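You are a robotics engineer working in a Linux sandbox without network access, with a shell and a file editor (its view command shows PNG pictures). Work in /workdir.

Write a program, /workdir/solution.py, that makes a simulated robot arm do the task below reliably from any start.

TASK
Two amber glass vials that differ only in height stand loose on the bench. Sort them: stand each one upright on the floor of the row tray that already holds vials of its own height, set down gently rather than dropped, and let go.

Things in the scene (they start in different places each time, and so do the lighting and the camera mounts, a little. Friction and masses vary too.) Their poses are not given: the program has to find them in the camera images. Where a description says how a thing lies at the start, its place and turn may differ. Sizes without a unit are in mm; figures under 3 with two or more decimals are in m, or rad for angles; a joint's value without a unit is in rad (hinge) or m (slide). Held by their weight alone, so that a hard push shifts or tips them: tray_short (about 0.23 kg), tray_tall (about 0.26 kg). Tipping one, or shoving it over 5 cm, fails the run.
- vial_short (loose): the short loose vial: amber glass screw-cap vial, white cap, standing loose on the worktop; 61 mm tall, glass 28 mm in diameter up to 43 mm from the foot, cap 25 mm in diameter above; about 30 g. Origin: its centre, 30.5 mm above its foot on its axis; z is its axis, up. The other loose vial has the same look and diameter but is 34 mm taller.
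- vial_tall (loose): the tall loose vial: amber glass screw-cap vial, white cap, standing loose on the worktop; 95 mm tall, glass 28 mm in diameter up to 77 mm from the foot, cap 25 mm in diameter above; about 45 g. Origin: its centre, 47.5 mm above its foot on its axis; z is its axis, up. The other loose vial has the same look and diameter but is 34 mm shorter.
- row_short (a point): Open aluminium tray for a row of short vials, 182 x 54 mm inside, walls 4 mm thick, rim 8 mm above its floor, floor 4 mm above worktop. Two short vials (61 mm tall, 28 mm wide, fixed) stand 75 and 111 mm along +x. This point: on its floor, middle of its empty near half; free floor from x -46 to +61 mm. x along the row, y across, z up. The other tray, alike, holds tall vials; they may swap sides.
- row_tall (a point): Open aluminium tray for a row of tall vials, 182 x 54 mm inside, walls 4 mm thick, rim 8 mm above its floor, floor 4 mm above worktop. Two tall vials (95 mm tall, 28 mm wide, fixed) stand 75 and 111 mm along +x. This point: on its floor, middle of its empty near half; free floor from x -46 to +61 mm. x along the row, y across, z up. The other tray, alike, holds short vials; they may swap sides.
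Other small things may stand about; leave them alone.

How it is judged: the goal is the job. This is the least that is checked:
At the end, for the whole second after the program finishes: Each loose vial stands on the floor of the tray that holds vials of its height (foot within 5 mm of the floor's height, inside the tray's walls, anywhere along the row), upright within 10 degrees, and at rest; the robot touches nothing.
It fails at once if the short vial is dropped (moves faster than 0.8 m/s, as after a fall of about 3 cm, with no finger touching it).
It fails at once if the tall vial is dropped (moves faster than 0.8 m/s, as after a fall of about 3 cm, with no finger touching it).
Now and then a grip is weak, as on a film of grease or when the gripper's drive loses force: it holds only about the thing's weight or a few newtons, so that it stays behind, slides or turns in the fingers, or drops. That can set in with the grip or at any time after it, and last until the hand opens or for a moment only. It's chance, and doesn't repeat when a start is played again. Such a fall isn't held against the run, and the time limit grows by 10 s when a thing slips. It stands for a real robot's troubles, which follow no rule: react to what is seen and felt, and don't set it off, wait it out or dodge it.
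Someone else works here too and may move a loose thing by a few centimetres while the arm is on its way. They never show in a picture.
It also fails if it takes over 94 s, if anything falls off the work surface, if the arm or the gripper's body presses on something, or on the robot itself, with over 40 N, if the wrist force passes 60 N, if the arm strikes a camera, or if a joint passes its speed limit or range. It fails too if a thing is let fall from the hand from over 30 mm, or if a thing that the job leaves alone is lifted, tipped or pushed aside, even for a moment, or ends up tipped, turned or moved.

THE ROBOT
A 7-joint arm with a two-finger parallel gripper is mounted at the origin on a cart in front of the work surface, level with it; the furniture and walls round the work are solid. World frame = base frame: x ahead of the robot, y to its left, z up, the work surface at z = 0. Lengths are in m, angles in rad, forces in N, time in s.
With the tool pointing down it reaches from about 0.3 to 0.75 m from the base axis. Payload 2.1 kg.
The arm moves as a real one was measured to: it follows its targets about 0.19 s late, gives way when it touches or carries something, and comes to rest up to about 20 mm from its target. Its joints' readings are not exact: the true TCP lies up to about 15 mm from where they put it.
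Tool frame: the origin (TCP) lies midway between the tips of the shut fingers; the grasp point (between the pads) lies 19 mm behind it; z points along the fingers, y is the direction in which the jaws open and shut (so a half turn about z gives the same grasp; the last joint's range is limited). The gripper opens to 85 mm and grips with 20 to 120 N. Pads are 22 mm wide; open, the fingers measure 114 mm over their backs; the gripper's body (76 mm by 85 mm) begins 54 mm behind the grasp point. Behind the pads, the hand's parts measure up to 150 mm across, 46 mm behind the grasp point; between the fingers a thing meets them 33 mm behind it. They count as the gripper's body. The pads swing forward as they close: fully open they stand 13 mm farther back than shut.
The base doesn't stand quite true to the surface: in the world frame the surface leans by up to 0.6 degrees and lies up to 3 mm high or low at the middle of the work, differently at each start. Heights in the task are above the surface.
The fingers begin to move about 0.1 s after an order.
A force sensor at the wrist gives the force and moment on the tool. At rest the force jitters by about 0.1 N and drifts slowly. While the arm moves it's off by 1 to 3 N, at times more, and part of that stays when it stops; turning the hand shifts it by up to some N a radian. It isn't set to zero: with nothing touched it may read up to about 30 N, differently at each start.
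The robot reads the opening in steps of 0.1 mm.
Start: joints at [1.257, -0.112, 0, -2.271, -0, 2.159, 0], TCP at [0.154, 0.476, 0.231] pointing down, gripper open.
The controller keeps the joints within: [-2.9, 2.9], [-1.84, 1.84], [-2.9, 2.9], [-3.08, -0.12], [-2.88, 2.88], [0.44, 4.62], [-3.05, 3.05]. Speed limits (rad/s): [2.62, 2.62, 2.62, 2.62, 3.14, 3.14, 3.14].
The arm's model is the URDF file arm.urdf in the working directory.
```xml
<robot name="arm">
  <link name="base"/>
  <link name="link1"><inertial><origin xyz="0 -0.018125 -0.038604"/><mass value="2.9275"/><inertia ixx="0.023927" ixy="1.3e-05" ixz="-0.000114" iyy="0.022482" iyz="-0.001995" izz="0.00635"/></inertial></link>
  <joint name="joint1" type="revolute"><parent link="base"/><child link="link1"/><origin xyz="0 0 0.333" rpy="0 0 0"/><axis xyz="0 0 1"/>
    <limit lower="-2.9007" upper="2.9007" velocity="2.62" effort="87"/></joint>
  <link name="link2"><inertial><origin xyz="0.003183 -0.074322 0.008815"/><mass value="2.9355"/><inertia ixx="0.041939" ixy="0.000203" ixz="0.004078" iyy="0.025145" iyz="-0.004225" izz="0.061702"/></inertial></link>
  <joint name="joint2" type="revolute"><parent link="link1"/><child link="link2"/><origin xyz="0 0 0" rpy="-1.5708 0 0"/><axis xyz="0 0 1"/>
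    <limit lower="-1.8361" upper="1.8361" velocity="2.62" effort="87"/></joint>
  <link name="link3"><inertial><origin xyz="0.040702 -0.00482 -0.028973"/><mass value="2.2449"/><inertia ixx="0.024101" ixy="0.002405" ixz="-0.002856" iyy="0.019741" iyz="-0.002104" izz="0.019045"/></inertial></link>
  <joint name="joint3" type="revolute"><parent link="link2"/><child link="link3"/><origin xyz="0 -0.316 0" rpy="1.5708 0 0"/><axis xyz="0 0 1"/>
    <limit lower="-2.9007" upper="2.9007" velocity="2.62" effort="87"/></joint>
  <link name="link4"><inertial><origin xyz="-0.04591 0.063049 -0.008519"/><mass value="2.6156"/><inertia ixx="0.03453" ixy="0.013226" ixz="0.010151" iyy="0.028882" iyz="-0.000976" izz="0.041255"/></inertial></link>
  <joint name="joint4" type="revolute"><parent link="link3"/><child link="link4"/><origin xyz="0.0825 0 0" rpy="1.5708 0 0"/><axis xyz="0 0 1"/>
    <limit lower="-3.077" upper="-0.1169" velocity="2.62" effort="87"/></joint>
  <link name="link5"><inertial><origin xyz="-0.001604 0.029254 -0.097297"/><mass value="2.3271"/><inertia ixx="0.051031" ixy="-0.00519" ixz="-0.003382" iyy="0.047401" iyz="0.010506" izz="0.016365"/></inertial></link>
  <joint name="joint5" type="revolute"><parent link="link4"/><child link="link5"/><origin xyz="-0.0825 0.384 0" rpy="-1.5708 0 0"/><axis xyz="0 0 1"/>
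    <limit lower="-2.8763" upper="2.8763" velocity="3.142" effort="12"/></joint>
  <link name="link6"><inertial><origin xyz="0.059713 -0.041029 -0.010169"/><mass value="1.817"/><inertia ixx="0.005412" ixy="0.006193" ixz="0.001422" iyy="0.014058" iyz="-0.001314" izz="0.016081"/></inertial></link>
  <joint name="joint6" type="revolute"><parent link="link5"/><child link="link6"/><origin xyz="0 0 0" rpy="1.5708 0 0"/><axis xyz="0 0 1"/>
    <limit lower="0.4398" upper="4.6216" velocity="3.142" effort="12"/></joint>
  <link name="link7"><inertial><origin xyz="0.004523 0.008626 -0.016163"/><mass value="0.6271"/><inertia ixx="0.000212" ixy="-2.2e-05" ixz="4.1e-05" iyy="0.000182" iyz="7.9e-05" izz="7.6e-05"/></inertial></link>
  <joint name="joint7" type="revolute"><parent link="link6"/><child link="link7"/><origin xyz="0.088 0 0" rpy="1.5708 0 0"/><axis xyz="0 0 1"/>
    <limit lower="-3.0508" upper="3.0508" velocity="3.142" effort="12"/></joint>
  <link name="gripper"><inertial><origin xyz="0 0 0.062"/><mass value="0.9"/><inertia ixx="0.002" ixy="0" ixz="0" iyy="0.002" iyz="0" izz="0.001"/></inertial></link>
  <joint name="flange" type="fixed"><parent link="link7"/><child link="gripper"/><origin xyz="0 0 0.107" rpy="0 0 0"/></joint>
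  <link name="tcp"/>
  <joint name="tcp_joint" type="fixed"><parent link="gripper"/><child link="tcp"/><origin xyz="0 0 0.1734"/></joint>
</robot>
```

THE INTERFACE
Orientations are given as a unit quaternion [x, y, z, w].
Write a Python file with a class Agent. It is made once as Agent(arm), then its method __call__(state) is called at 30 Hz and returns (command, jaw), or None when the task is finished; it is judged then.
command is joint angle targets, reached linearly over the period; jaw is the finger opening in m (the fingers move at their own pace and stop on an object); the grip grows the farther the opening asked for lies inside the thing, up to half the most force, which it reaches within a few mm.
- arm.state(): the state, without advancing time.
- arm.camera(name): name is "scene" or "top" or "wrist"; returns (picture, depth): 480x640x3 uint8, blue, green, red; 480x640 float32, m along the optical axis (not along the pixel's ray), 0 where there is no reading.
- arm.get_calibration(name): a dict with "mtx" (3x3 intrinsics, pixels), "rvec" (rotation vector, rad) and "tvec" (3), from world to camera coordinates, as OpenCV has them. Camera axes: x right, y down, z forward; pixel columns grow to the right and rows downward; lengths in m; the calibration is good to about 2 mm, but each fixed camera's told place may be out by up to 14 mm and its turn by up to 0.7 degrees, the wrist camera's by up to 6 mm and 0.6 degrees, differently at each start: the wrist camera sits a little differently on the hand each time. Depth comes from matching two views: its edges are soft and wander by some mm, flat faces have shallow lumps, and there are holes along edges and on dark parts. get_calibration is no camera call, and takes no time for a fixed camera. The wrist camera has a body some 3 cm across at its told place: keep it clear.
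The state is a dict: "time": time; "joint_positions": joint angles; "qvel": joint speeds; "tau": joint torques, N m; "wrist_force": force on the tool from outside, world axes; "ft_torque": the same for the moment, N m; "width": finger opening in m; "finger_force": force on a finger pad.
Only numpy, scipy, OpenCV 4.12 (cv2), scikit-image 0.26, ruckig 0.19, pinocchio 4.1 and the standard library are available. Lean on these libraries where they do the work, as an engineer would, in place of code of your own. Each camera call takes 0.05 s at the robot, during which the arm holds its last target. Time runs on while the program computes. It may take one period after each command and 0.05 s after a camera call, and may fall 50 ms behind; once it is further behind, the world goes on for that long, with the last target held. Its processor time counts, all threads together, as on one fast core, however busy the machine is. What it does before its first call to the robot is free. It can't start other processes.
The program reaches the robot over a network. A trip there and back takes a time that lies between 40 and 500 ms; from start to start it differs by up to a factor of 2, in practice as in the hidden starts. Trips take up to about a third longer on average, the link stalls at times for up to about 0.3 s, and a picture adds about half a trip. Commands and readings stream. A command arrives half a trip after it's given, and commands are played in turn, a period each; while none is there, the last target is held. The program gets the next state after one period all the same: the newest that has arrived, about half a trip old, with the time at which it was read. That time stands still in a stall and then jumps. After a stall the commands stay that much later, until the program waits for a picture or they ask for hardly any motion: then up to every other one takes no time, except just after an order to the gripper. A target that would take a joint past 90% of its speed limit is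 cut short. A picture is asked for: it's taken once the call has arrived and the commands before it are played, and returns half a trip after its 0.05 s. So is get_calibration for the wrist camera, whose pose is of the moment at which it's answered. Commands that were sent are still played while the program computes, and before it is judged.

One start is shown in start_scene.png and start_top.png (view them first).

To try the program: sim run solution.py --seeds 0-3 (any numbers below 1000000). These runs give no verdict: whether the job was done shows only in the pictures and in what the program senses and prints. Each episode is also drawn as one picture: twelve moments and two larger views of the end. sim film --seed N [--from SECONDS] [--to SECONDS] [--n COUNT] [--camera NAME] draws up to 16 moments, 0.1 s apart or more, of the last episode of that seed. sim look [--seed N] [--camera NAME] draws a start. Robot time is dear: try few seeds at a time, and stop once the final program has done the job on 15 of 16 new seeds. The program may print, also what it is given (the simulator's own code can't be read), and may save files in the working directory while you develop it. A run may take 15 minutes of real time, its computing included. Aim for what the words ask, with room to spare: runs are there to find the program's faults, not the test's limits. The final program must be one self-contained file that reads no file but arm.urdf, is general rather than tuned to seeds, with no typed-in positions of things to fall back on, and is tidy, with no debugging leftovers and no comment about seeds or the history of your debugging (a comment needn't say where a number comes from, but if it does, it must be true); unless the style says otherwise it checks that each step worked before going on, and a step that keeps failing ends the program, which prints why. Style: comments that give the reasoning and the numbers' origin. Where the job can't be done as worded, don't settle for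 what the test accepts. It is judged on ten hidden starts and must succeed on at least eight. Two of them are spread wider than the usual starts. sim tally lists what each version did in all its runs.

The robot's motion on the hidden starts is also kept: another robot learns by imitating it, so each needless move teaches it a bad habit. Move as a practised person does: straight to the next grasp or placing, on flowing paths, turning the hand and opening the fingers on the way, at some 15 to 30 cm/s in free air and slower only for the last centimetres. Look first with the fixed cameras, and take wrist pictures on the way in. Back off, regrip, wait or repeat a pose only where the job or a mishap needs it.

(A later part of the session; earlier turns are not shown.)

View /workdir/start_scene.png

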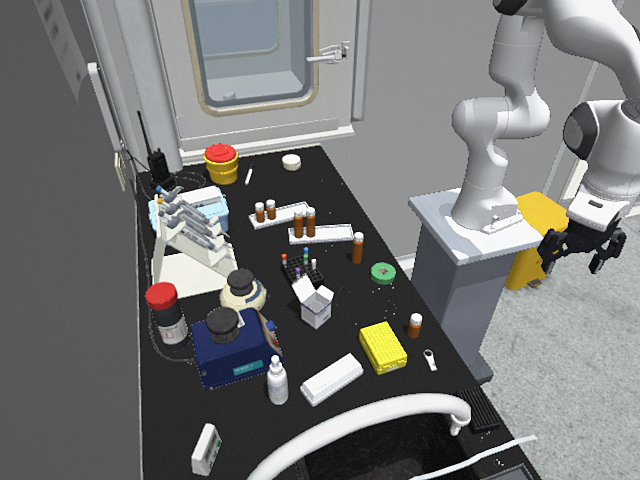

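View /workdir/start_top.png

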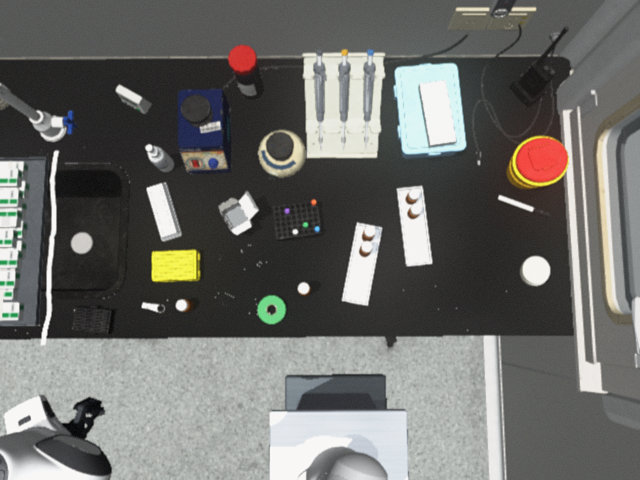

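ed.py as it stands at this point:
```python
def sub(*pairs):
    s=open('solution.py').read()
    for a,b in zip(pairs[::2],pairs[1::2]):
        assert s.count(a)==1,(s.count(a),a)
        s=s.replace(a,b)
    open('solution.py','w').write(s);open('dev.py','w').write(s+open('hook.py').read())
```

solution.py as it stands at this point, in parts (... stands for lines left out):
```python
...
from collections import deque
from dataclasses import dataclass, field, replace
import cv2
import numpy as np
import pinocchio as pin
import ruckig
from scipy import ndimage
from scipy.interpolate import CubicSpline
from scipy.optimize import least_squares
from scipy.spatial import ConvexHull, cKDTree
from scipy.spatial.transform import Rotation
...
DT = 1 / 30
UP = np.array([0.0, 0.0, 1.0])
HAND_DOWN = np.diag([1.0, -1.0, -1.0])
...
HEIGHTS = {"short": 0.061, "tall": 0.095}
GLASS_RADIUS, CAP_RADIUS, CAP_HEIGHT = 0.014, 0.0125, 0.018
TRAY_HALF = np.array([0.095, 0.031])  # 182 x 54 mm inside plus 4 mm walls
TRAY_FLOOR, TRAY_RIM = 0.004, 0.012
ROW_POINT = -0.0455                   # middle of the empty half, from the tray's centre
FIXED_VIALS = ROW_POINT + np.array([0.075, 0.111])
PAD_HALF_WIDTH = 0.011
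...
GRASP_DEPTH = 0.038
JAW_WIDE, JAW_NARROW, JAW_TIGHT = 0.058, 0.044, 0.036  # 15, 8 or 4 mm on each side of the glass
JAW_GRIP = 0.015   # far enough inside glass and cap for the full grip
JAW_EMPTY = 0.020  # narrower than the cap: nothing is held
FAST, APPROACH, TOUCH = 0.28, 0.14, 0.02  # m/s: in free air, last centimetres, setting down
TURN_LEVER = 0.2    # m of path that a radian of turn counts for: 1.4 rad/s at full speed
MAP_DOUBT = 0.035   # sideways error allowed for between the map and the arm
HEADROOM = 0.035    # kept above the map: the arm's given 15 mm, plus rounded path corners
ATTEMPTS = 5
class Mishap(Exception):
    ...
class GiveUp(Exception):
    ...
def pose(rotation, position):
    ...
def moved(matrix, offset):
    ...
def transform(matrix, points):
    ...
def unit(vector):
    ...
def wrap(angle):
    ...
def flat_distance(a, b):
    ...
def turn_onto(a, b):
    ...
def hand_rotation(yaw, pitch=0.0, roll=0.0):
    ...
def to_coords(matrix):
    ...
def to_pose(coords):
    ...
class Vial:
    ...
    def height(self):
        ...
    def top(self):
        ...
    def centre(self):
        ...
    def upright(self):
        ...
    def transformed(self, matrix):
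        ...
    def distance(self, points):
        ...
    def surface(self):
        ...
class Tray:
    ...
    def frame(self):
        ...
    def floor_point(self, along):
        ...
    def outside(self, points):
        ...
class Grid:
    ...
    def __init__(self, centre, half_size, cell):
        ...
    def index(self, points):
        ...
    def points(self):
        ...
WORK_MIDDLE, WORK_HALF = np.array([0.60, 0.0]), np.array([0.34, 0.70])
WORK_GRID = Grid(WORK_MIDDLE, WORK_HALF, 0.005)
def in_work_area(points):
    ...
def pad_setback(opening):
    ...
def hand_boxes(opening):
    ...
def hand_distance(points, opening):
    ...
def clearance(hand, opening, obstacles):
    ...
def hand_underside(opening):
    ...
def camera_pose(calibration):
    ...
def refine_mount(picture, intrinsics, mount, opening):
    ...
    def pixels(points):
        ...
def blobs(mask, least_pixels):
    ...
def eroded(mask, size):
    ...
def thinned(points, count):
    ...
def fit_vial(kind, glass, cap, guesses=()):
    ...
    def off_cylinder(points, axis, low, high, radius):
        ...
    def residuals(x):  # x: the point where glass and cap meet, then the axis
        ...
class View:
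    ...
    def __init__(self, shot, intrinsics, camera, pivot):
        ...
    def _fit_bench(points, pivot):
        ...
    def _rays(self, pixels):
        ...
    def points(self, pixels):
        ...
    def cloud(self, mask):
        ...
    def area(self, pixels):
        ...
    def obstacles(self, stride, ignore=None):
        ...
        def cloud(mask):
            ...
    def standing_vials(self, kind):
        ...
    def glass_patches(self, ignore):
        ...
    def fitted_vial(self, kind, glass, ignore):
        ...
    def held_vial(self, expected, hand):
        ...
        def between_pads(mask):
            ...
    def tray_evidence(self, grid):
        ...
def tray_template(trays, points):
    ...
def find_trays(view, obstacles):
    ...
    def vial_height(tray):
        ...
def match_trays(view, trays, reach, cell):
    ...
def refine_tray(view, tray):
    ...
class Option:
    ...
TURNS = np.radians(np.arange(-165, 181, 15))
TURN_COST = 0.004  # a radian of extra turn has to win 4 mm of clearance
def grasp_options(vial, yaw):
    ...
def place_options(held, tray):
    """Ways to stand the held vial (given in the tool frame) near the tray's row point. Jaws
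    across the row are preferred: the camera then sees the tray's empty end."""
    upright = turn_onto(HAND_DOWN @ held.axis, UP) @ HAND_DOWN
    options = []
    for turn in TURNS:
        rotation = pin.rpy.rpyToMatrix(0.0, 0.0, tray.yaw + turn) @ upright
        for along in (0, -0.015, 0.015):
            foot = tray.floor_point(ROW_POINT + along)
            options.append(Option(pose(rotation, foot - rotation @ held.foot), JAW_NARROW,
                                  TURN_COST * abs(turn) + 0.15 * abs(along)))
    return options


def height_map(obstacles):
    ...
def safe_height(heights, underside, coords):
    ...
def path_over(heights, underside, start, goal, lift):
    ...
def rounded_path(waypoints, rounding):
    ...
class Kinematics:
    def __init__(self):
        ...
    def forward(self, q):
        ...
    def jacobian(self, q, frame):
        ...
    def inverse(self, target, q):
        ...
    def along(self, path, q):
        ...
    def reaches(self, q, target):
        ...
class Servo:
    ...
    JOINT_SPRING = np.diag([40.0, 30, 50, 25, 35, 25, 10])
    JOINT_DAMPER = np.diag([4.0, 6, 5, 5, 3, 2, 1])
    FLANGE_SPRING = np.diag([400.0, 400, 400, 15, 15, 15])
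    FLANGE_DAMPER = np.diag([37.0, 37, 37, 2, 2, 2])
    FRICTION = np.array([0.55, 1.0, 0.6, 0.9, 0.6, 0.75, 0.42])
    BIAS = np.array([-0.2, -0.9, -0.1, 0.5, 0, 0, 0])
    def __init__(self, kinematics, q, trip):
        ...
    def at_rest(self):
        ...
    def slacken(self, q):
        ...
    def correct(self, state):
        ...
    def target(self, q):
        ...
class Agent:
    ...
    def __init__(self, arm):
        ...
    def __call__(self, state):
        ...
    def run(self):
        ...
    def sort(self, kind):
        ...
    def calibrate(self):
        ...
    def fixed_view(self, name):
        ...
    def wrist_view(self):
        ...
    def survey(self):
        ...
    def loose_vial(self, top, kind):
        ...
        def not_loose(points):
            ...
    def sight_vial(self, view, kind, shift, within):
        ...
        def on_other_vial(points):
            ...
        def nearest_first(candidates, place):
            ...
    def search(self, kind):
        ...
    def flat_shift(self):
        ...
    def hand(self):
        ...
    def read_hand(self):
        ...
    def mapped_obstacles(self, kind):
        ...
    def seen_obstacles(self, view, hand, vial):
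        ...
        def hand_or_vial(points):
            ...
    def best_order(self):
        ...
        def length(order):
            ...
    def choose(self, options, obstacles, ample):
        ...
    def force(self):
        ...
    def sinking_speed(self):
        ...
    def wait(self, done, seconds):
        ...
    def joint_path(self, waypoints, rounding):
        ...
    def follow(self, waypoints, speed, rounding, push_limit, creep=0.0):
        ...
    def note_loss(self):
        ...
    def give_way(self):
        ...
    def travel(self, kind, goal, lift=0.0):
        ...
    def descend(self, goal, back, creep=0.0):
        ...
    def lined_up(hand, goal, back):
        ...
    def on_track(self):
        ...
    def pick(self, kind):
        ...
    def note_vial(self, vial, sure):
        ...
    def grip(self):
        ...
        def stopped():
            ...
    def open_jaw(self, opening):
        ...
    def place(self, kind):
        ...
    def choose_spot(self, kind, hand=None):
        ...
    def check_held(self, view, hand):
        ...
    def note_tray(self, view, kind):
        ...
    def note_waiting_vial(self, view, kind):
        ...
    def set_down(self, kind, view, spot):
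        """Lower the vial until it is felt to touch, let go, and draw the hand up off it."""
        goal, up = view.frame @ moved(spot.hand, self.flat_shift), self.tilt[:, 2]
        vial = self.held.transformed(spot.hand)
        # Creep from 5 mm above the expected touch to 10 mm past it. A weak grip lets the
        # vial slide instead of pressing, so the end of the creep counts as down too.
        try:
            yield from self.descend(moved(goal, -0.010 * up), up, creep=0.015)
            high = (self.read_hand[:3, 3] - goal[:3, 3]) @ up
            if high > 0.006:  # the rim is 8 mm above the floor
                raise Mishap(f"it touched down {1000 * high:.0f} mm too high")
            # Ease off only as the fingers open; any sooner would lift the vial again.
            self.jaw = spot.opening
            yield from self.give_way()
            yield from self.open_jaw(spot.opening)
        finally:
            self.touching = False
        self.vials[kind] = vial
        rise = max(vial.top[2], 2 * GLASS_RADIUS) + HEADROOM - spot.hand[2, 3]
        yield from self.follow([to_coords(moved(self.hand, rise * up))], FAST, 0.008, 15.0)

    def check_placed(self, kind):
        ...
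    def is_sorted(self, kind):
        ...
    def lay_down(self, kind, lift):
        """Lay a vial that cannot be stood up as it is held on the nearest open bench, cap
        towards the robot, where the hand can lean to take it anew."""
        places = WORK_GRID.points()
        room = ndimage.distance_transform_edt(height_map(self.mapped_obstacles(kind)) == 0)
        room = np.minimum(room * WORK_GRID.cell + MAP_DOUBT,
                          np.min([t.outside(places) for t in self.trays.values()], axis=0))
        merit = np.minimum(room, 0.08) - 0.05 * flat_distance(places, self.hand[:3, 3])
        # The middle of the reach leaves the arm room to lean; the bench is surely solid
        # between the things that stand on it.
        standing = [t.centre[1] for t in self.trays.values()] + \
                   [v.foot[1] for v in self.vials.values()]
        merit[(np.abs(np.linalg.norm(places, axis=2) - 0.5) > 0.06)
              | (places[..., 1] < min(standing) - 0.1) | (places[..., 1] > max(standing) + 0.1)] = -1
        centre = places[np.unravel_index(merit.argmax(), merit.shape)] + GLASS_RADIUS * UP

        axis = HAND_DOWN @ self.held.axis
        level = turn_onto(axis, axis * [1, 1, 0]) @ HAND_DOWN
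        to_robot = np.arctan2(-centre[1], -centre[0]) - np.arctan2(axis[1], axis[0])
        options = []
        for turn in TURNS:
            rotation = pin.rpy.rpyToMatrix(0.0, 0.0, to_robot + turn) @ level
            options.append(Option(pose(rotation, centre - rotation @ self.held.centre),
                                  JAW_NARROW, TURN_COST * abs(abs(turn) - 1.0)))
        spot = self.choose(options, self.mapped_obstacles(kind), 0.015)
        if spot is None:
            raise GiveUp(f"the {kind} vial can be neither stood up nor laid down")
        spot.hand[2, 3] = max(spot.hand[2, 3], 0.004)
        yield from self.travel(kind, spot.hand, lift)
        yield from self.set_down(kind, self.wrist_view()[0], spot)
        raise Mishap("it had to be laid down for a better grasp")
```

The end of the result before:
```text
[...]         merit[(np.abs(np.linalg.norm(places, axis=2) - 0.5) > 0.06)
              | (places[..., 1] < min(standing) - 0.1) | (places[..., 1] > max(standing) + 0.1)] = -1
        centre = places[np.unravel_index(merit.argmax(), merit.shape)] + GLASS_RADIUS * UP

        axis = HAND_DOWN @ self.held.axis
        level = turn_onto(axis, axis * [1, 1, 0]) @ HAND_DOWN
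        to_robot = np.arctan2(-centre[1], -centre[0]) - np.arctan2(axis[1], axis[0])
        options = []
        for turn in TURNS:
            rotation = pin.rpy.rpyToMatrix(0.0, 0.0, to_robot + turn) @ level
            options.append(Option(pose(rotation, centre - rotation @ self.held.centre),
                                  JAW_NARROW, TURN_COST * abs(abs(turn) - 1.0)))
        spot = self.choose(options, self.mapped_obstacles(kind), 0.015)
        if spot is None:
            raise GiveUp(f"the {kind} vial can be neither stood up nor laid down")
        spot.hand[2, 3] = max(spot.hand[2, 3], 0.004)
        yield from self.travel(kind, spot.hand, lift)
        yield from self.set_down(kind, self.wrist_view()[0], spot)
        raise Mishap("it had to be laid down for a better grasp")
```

```bash
cd /workdir; python3 - <<'E'
from ed import sub
s=open('solution.py').read()
def between(a,b): i=s.index(a);return s[i:s.index(b,i)]
sub('''        vial = self.held.transformed(spot.hand)
''','''        vial = self.held.transformed(spot.hand)

        def is_down():  # on the rim it would stand 8 mm too high
            return (self.read_hand[:3, 3] - goal[:3, 3]) @ up < 0.006

''',
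between('            high = (self.read_hand','            # Ease off'),
'''            if not (yield from self.wait(is_down, 0.3)):  # a stalled link may owe the reading
                raise Mishap("it touched down too high")
''',
'''on the nearest open bench, cap
        towards the robot, where the hand can lean to take it anew."""''','''on the nearest open bench, where
        the hand can lean to take it anew."""''',
between('        # The middle of the reach','        centre = places['),
'''        # The middle of the reach leaves the arm room to lean. The map shows no holes such as
        # the sink, so keep to the stretch of bench where the trays and vials are.
        used = [t.centre[1] for t in self.trays.values()] + [v.foot[1] for v in self.vials.values()]
        merit[(np.abs(np.linalg.norm(places, axis=2) - 0.5) > 0.06)
              | (places[..., 1] < min(used) - 0.1) | (places[..., 1] > max(used) + 0.1)] = -1
''',
'''        options = []
        for turn in TURNS:
            rotation = pin.rpy.rpyToMatrix(0.0, 0.0, to_robot''','''        # The cap should point a radian to one side of the robot: straight at it, the leaning
        # wrist would crowd the base.
        options = []
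        for turn in TURNS:
            rotation = pin.rpy.rpyToMatrix(0.0, 0.0, to_robot''')
E
sim run solution.py --seeds 100-107
```

```text
seed 100: ran (22.34 s, 0.17 s of it while the program computed)
  peaks (forces smoothed over 0.04 s; joint_speed as a share of its limit): {'wrist_N': 6.32, 'joint_speed': 0.29}
  printed:
    Both vials were seen standing in their trays.
seed 101: ran (22.62 s, 0.2 s of it while the program computed)
  peaks (forces smoothed over 0.04 s; joint_speed as a share of its limit): {'wrist_N': 7.24, 'joint_speed': 0.26}
  printed:
    Both vials were seen standing in their trays.
seed 102: ran (21.59 s, 0.32 s of it while the program computed)
  peaks (forces smoothed over 0.04 s; joint_speed as a share of its limit): {'wrist_N': 5.89, 'joint_speed': 0.36}; upsets: ['vial_short was moved 26 mm at 2.5 s']
  printed:
    Both vials were seen standing in their trays.
seed 103: ran (21.85 s, 0.25 s of it while the program computed)
  peaks (forces smoothed over 0.04 s; joint_speed as a share of its limit): {'wrist_N': 5.78, 'joint_speed': 0.27}; upsets: ['vial_short was moved 18 mm at 3.3 s']
  printed:
    Both vials were seen standing in their trays.
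seed 104: ran (20.92 s, 0.22 s of it while the program computed)
  peaks (forces smoothed over 0.04 s; joint_speed as a share of its limit): {'wrist_N': 6.21, 'joint_speed': 0.25}
  printed:
    Both vials were seen standing in their trays.
seed 105: ran (21.81 s, 0.16 s of it while the program computed)
  peaks (forces smoothed over 0.04 s; joint_speed as a share of its limit): {'wrist_N': 8.05, 'joint_speed': 0.27}; upsets: ['vial_short was moved 29 mm at 2.8 s']
  printed:
    Both vials were seen standing in their trays.
seed 106: ran (22.67 s, 0.14 s of it while the program computed)
  peaks (forces smoothed over 0.04 s; joint_speed as a share of its limit): {'wrist_N': 6.53, 'joint_speed': 0.26}
  printed:
    Both vials were seen standing in their trays.
seed 107: ran (21.83 s, 0.18 s of it while the program computed)
  peaks (forces smoothed over 0.04 s; joint_speed as a share of its limit): {'wrist_N': 6.81, 'joint_speed': 0.24}
  printed:
    Both vials were seen standing in their trays.
seed 100 drawn, picture: /workdir/pics/film_36_100.png
seed 101 drawn, picture: /workdir/pics/film_36_101.png
seed 102 drawn, picture: /workdir/pics/film_36_102.png
seed 103 drawn, picture: /workdir/pics/film_36_103.png
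seed 104 drawn, picture: /workdir/pics/film_36_104.png
seed 105 drawn, picture: /workdir/pics/film_36_105.png
seed 106 drawn, picture: /workdir/pics/film_36_106.png
seed 107 drawn, picture: /workdir/pics/film_36_107.png
8 run
```

```bash
cd /workdir; sim run solution.py --seeds 108-115; sim tally; python3 - <<'E'
import cv2,glob,numpy as np
o=[cv2.putText(cv2.resize(cv2.imread(glob.glob(f'pics/film_*_{s}.png')[0])[675:],None,fx=.55,fy=.55,interpolation=3),str(s),(5,40),0,.8,(0,0,255),2) for s in range(100,116)]
o+=[o[0]*0]*2
cv2.imwrite('pics/ends.png',np.vstack([np.hstack(o[i:i+3]) for i in range(0,18,3)]))
E
```

View /workdir/pics/ends.png

```text
seed 108: ran (22.98 s, 0.14 s of it while the program computed)
  peaks (forces smoothed over 0.04 s; joint_speed as a share of its limit): {'wrist_N': 9.14, 'joint_speed': 0.26}; upsets: ['vial_short was moved 27 mm at 5.8 s']
  printed:
    Both vials were seen standing in their trays.
seed 109: ran (21.92 s, 0.17 s of it while the program computed)
  peaks (forces smoothed over 0.04 s; joint_speed as a share of its limit): {'wrist_N': 5.5, 'joint_speed': 0.24}
  printed:
    Both vials were seen standing in their trays.
seed 110: ran (22.27 s, 0.18 s of it while the program computed)
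  peaks (forces smoothed over 0.04 s; joint_speed as a share of its limit): {'wrist_N': 7.4, 'joint_speed': 0.25}
  printed:
    Both vials were seen standing in their trays.
seed 111: ran (19.63 s, 0.23 s of it while the program computed)
  peaks (forces smoothed over 0.04 s; joint_speed as a share of its limit): {'wrist_N': 5.78, 'joint_speed': 0.26}
  printed:
    Both vials were seen standing in their trays.
seed 112: ran (22.82 s, 0.31 s of it while the program computed)
  peaks (forces smoothed over 0.04 s; joint_speed as a share of its limit): {'wrist_N': 8.73, 'joint_speed': 0.26}
  printed:
    Both vials were seen standing in their trays.
seed 113: ran (22.33 s, 0.23 s of it while the program computed)
  peaks (forces smoothed over 0.04 s; joint_speed as a share of its limit): {'wrist_N': 7.38, 'joint_speed': 0.27}
  printed:
    Both vials were seen standing in their trays.
seed 114: ran (23.82 s, 0.28 s of it while the program computed)
  peaks (forces smoothed over 0.04 s; joint_speed as a share of its limit): {'wrist_N': 6.24, 'joint_speed': 0.26}
  printed:
    Both vials were seen standing in their trays.
seed 115: ran (22.02 s, 0.21 s of it while the program computed)
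  peaks (forces smoothed over 0.04 s; joint_speed as a share of its limit): {'wrist_N': 5.41, 'joint_speed': 0.26}
  printed:
    Both vials were seen standing in their trays.
seed 108 drawn, picture: /workdir/pics/film_44_108.png
seed 109 drawn, picture: /workdir/pics/film_44_109.png
seed 110 drawn, picture: /workdir/pics/film_44_110.png
seed 111 drawn, picture: /workdir/pics/film_44_111.png
seed 112 drawn, picture: /workdir/pics/film_44_112.png
seed 113 drawn, picture: /workdir/pics/film_44_113.png
seed 114 drawn, picture: /workdir/pics/film_44_114.png
seed 115 drawn, picture: /workdir/pics/film_44_115.png
8 run
version 1, cap.py: 8 runs, on seeds 0-7; peak wrist force 0 N, highest fall 0 mm, largest shift of a thing to be left alone 0 mm
version 2, dyn.py: 1 runs, on seeds 4; peak wrist force 9 N, highest fall 0 mm, largest shift of a thing to be left alone 0 mm
version 3, dev.py: 2 runs, on seeds 0-1; peak wrist force 7 N, highest fall 0 mm, largest shift of a thing to be left alone 0 mm
version 4, dev.py: 6 runs, on seeds 2-7; peak wrist force 7 N, highest fall 0 mm, largest shift of a thing to be left alone 0 mm
version 5, drop.py: 4 runs, on seeds 5-6; peak wrist force 30 N, highest fall 56 mm, largest shift of a thing to be left alone 0 mm
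version 6, drop.py: 2 runs, on seeds 5-6; peak wrist force 6 N, highest fall 65 mm, largest shift of a thing to be left alone 0 mm
version 7, drop.py: 3 runs, on seeds 8-10; peak wrist force 10 N, highest fall 694 mm, largest shift of a thing to be left alone 0 mm
version 8, drop.py: 2 runs, on seeds 11-12; peak wrist force 34 N, highest fall 0 mm, largest shift of a thing to be left alone 0 mm
version 9, solution.py as it stands: 16 runs, on seeds 100-115; peak wrist force 9 N, highest fall 0 mm, largest shift of a thing to be left alone 0 mm
```

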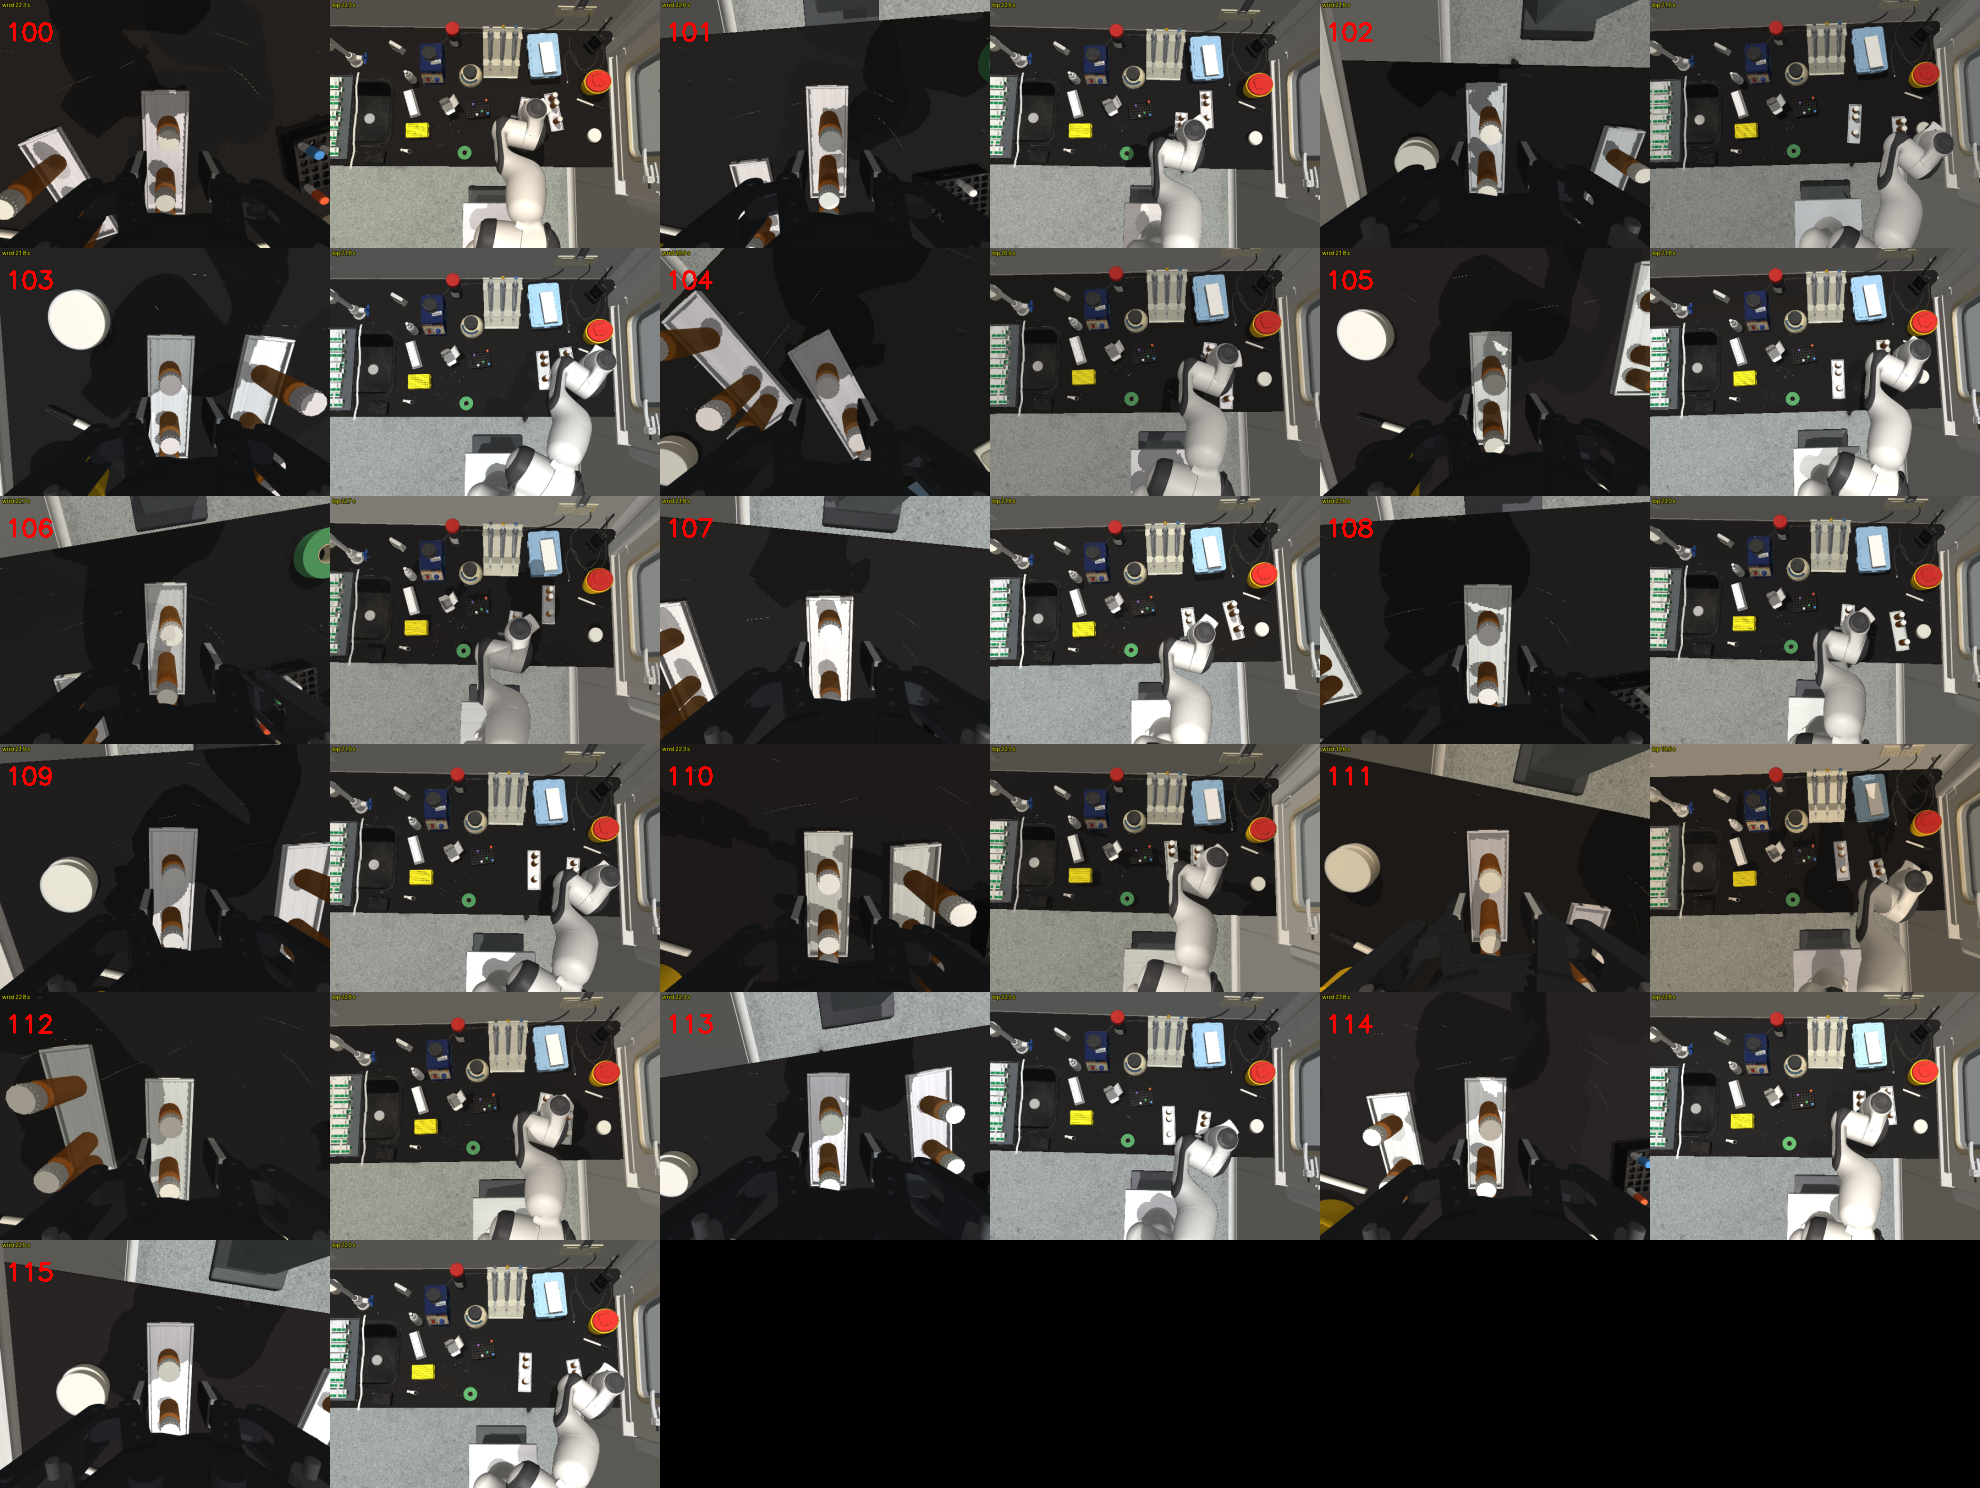

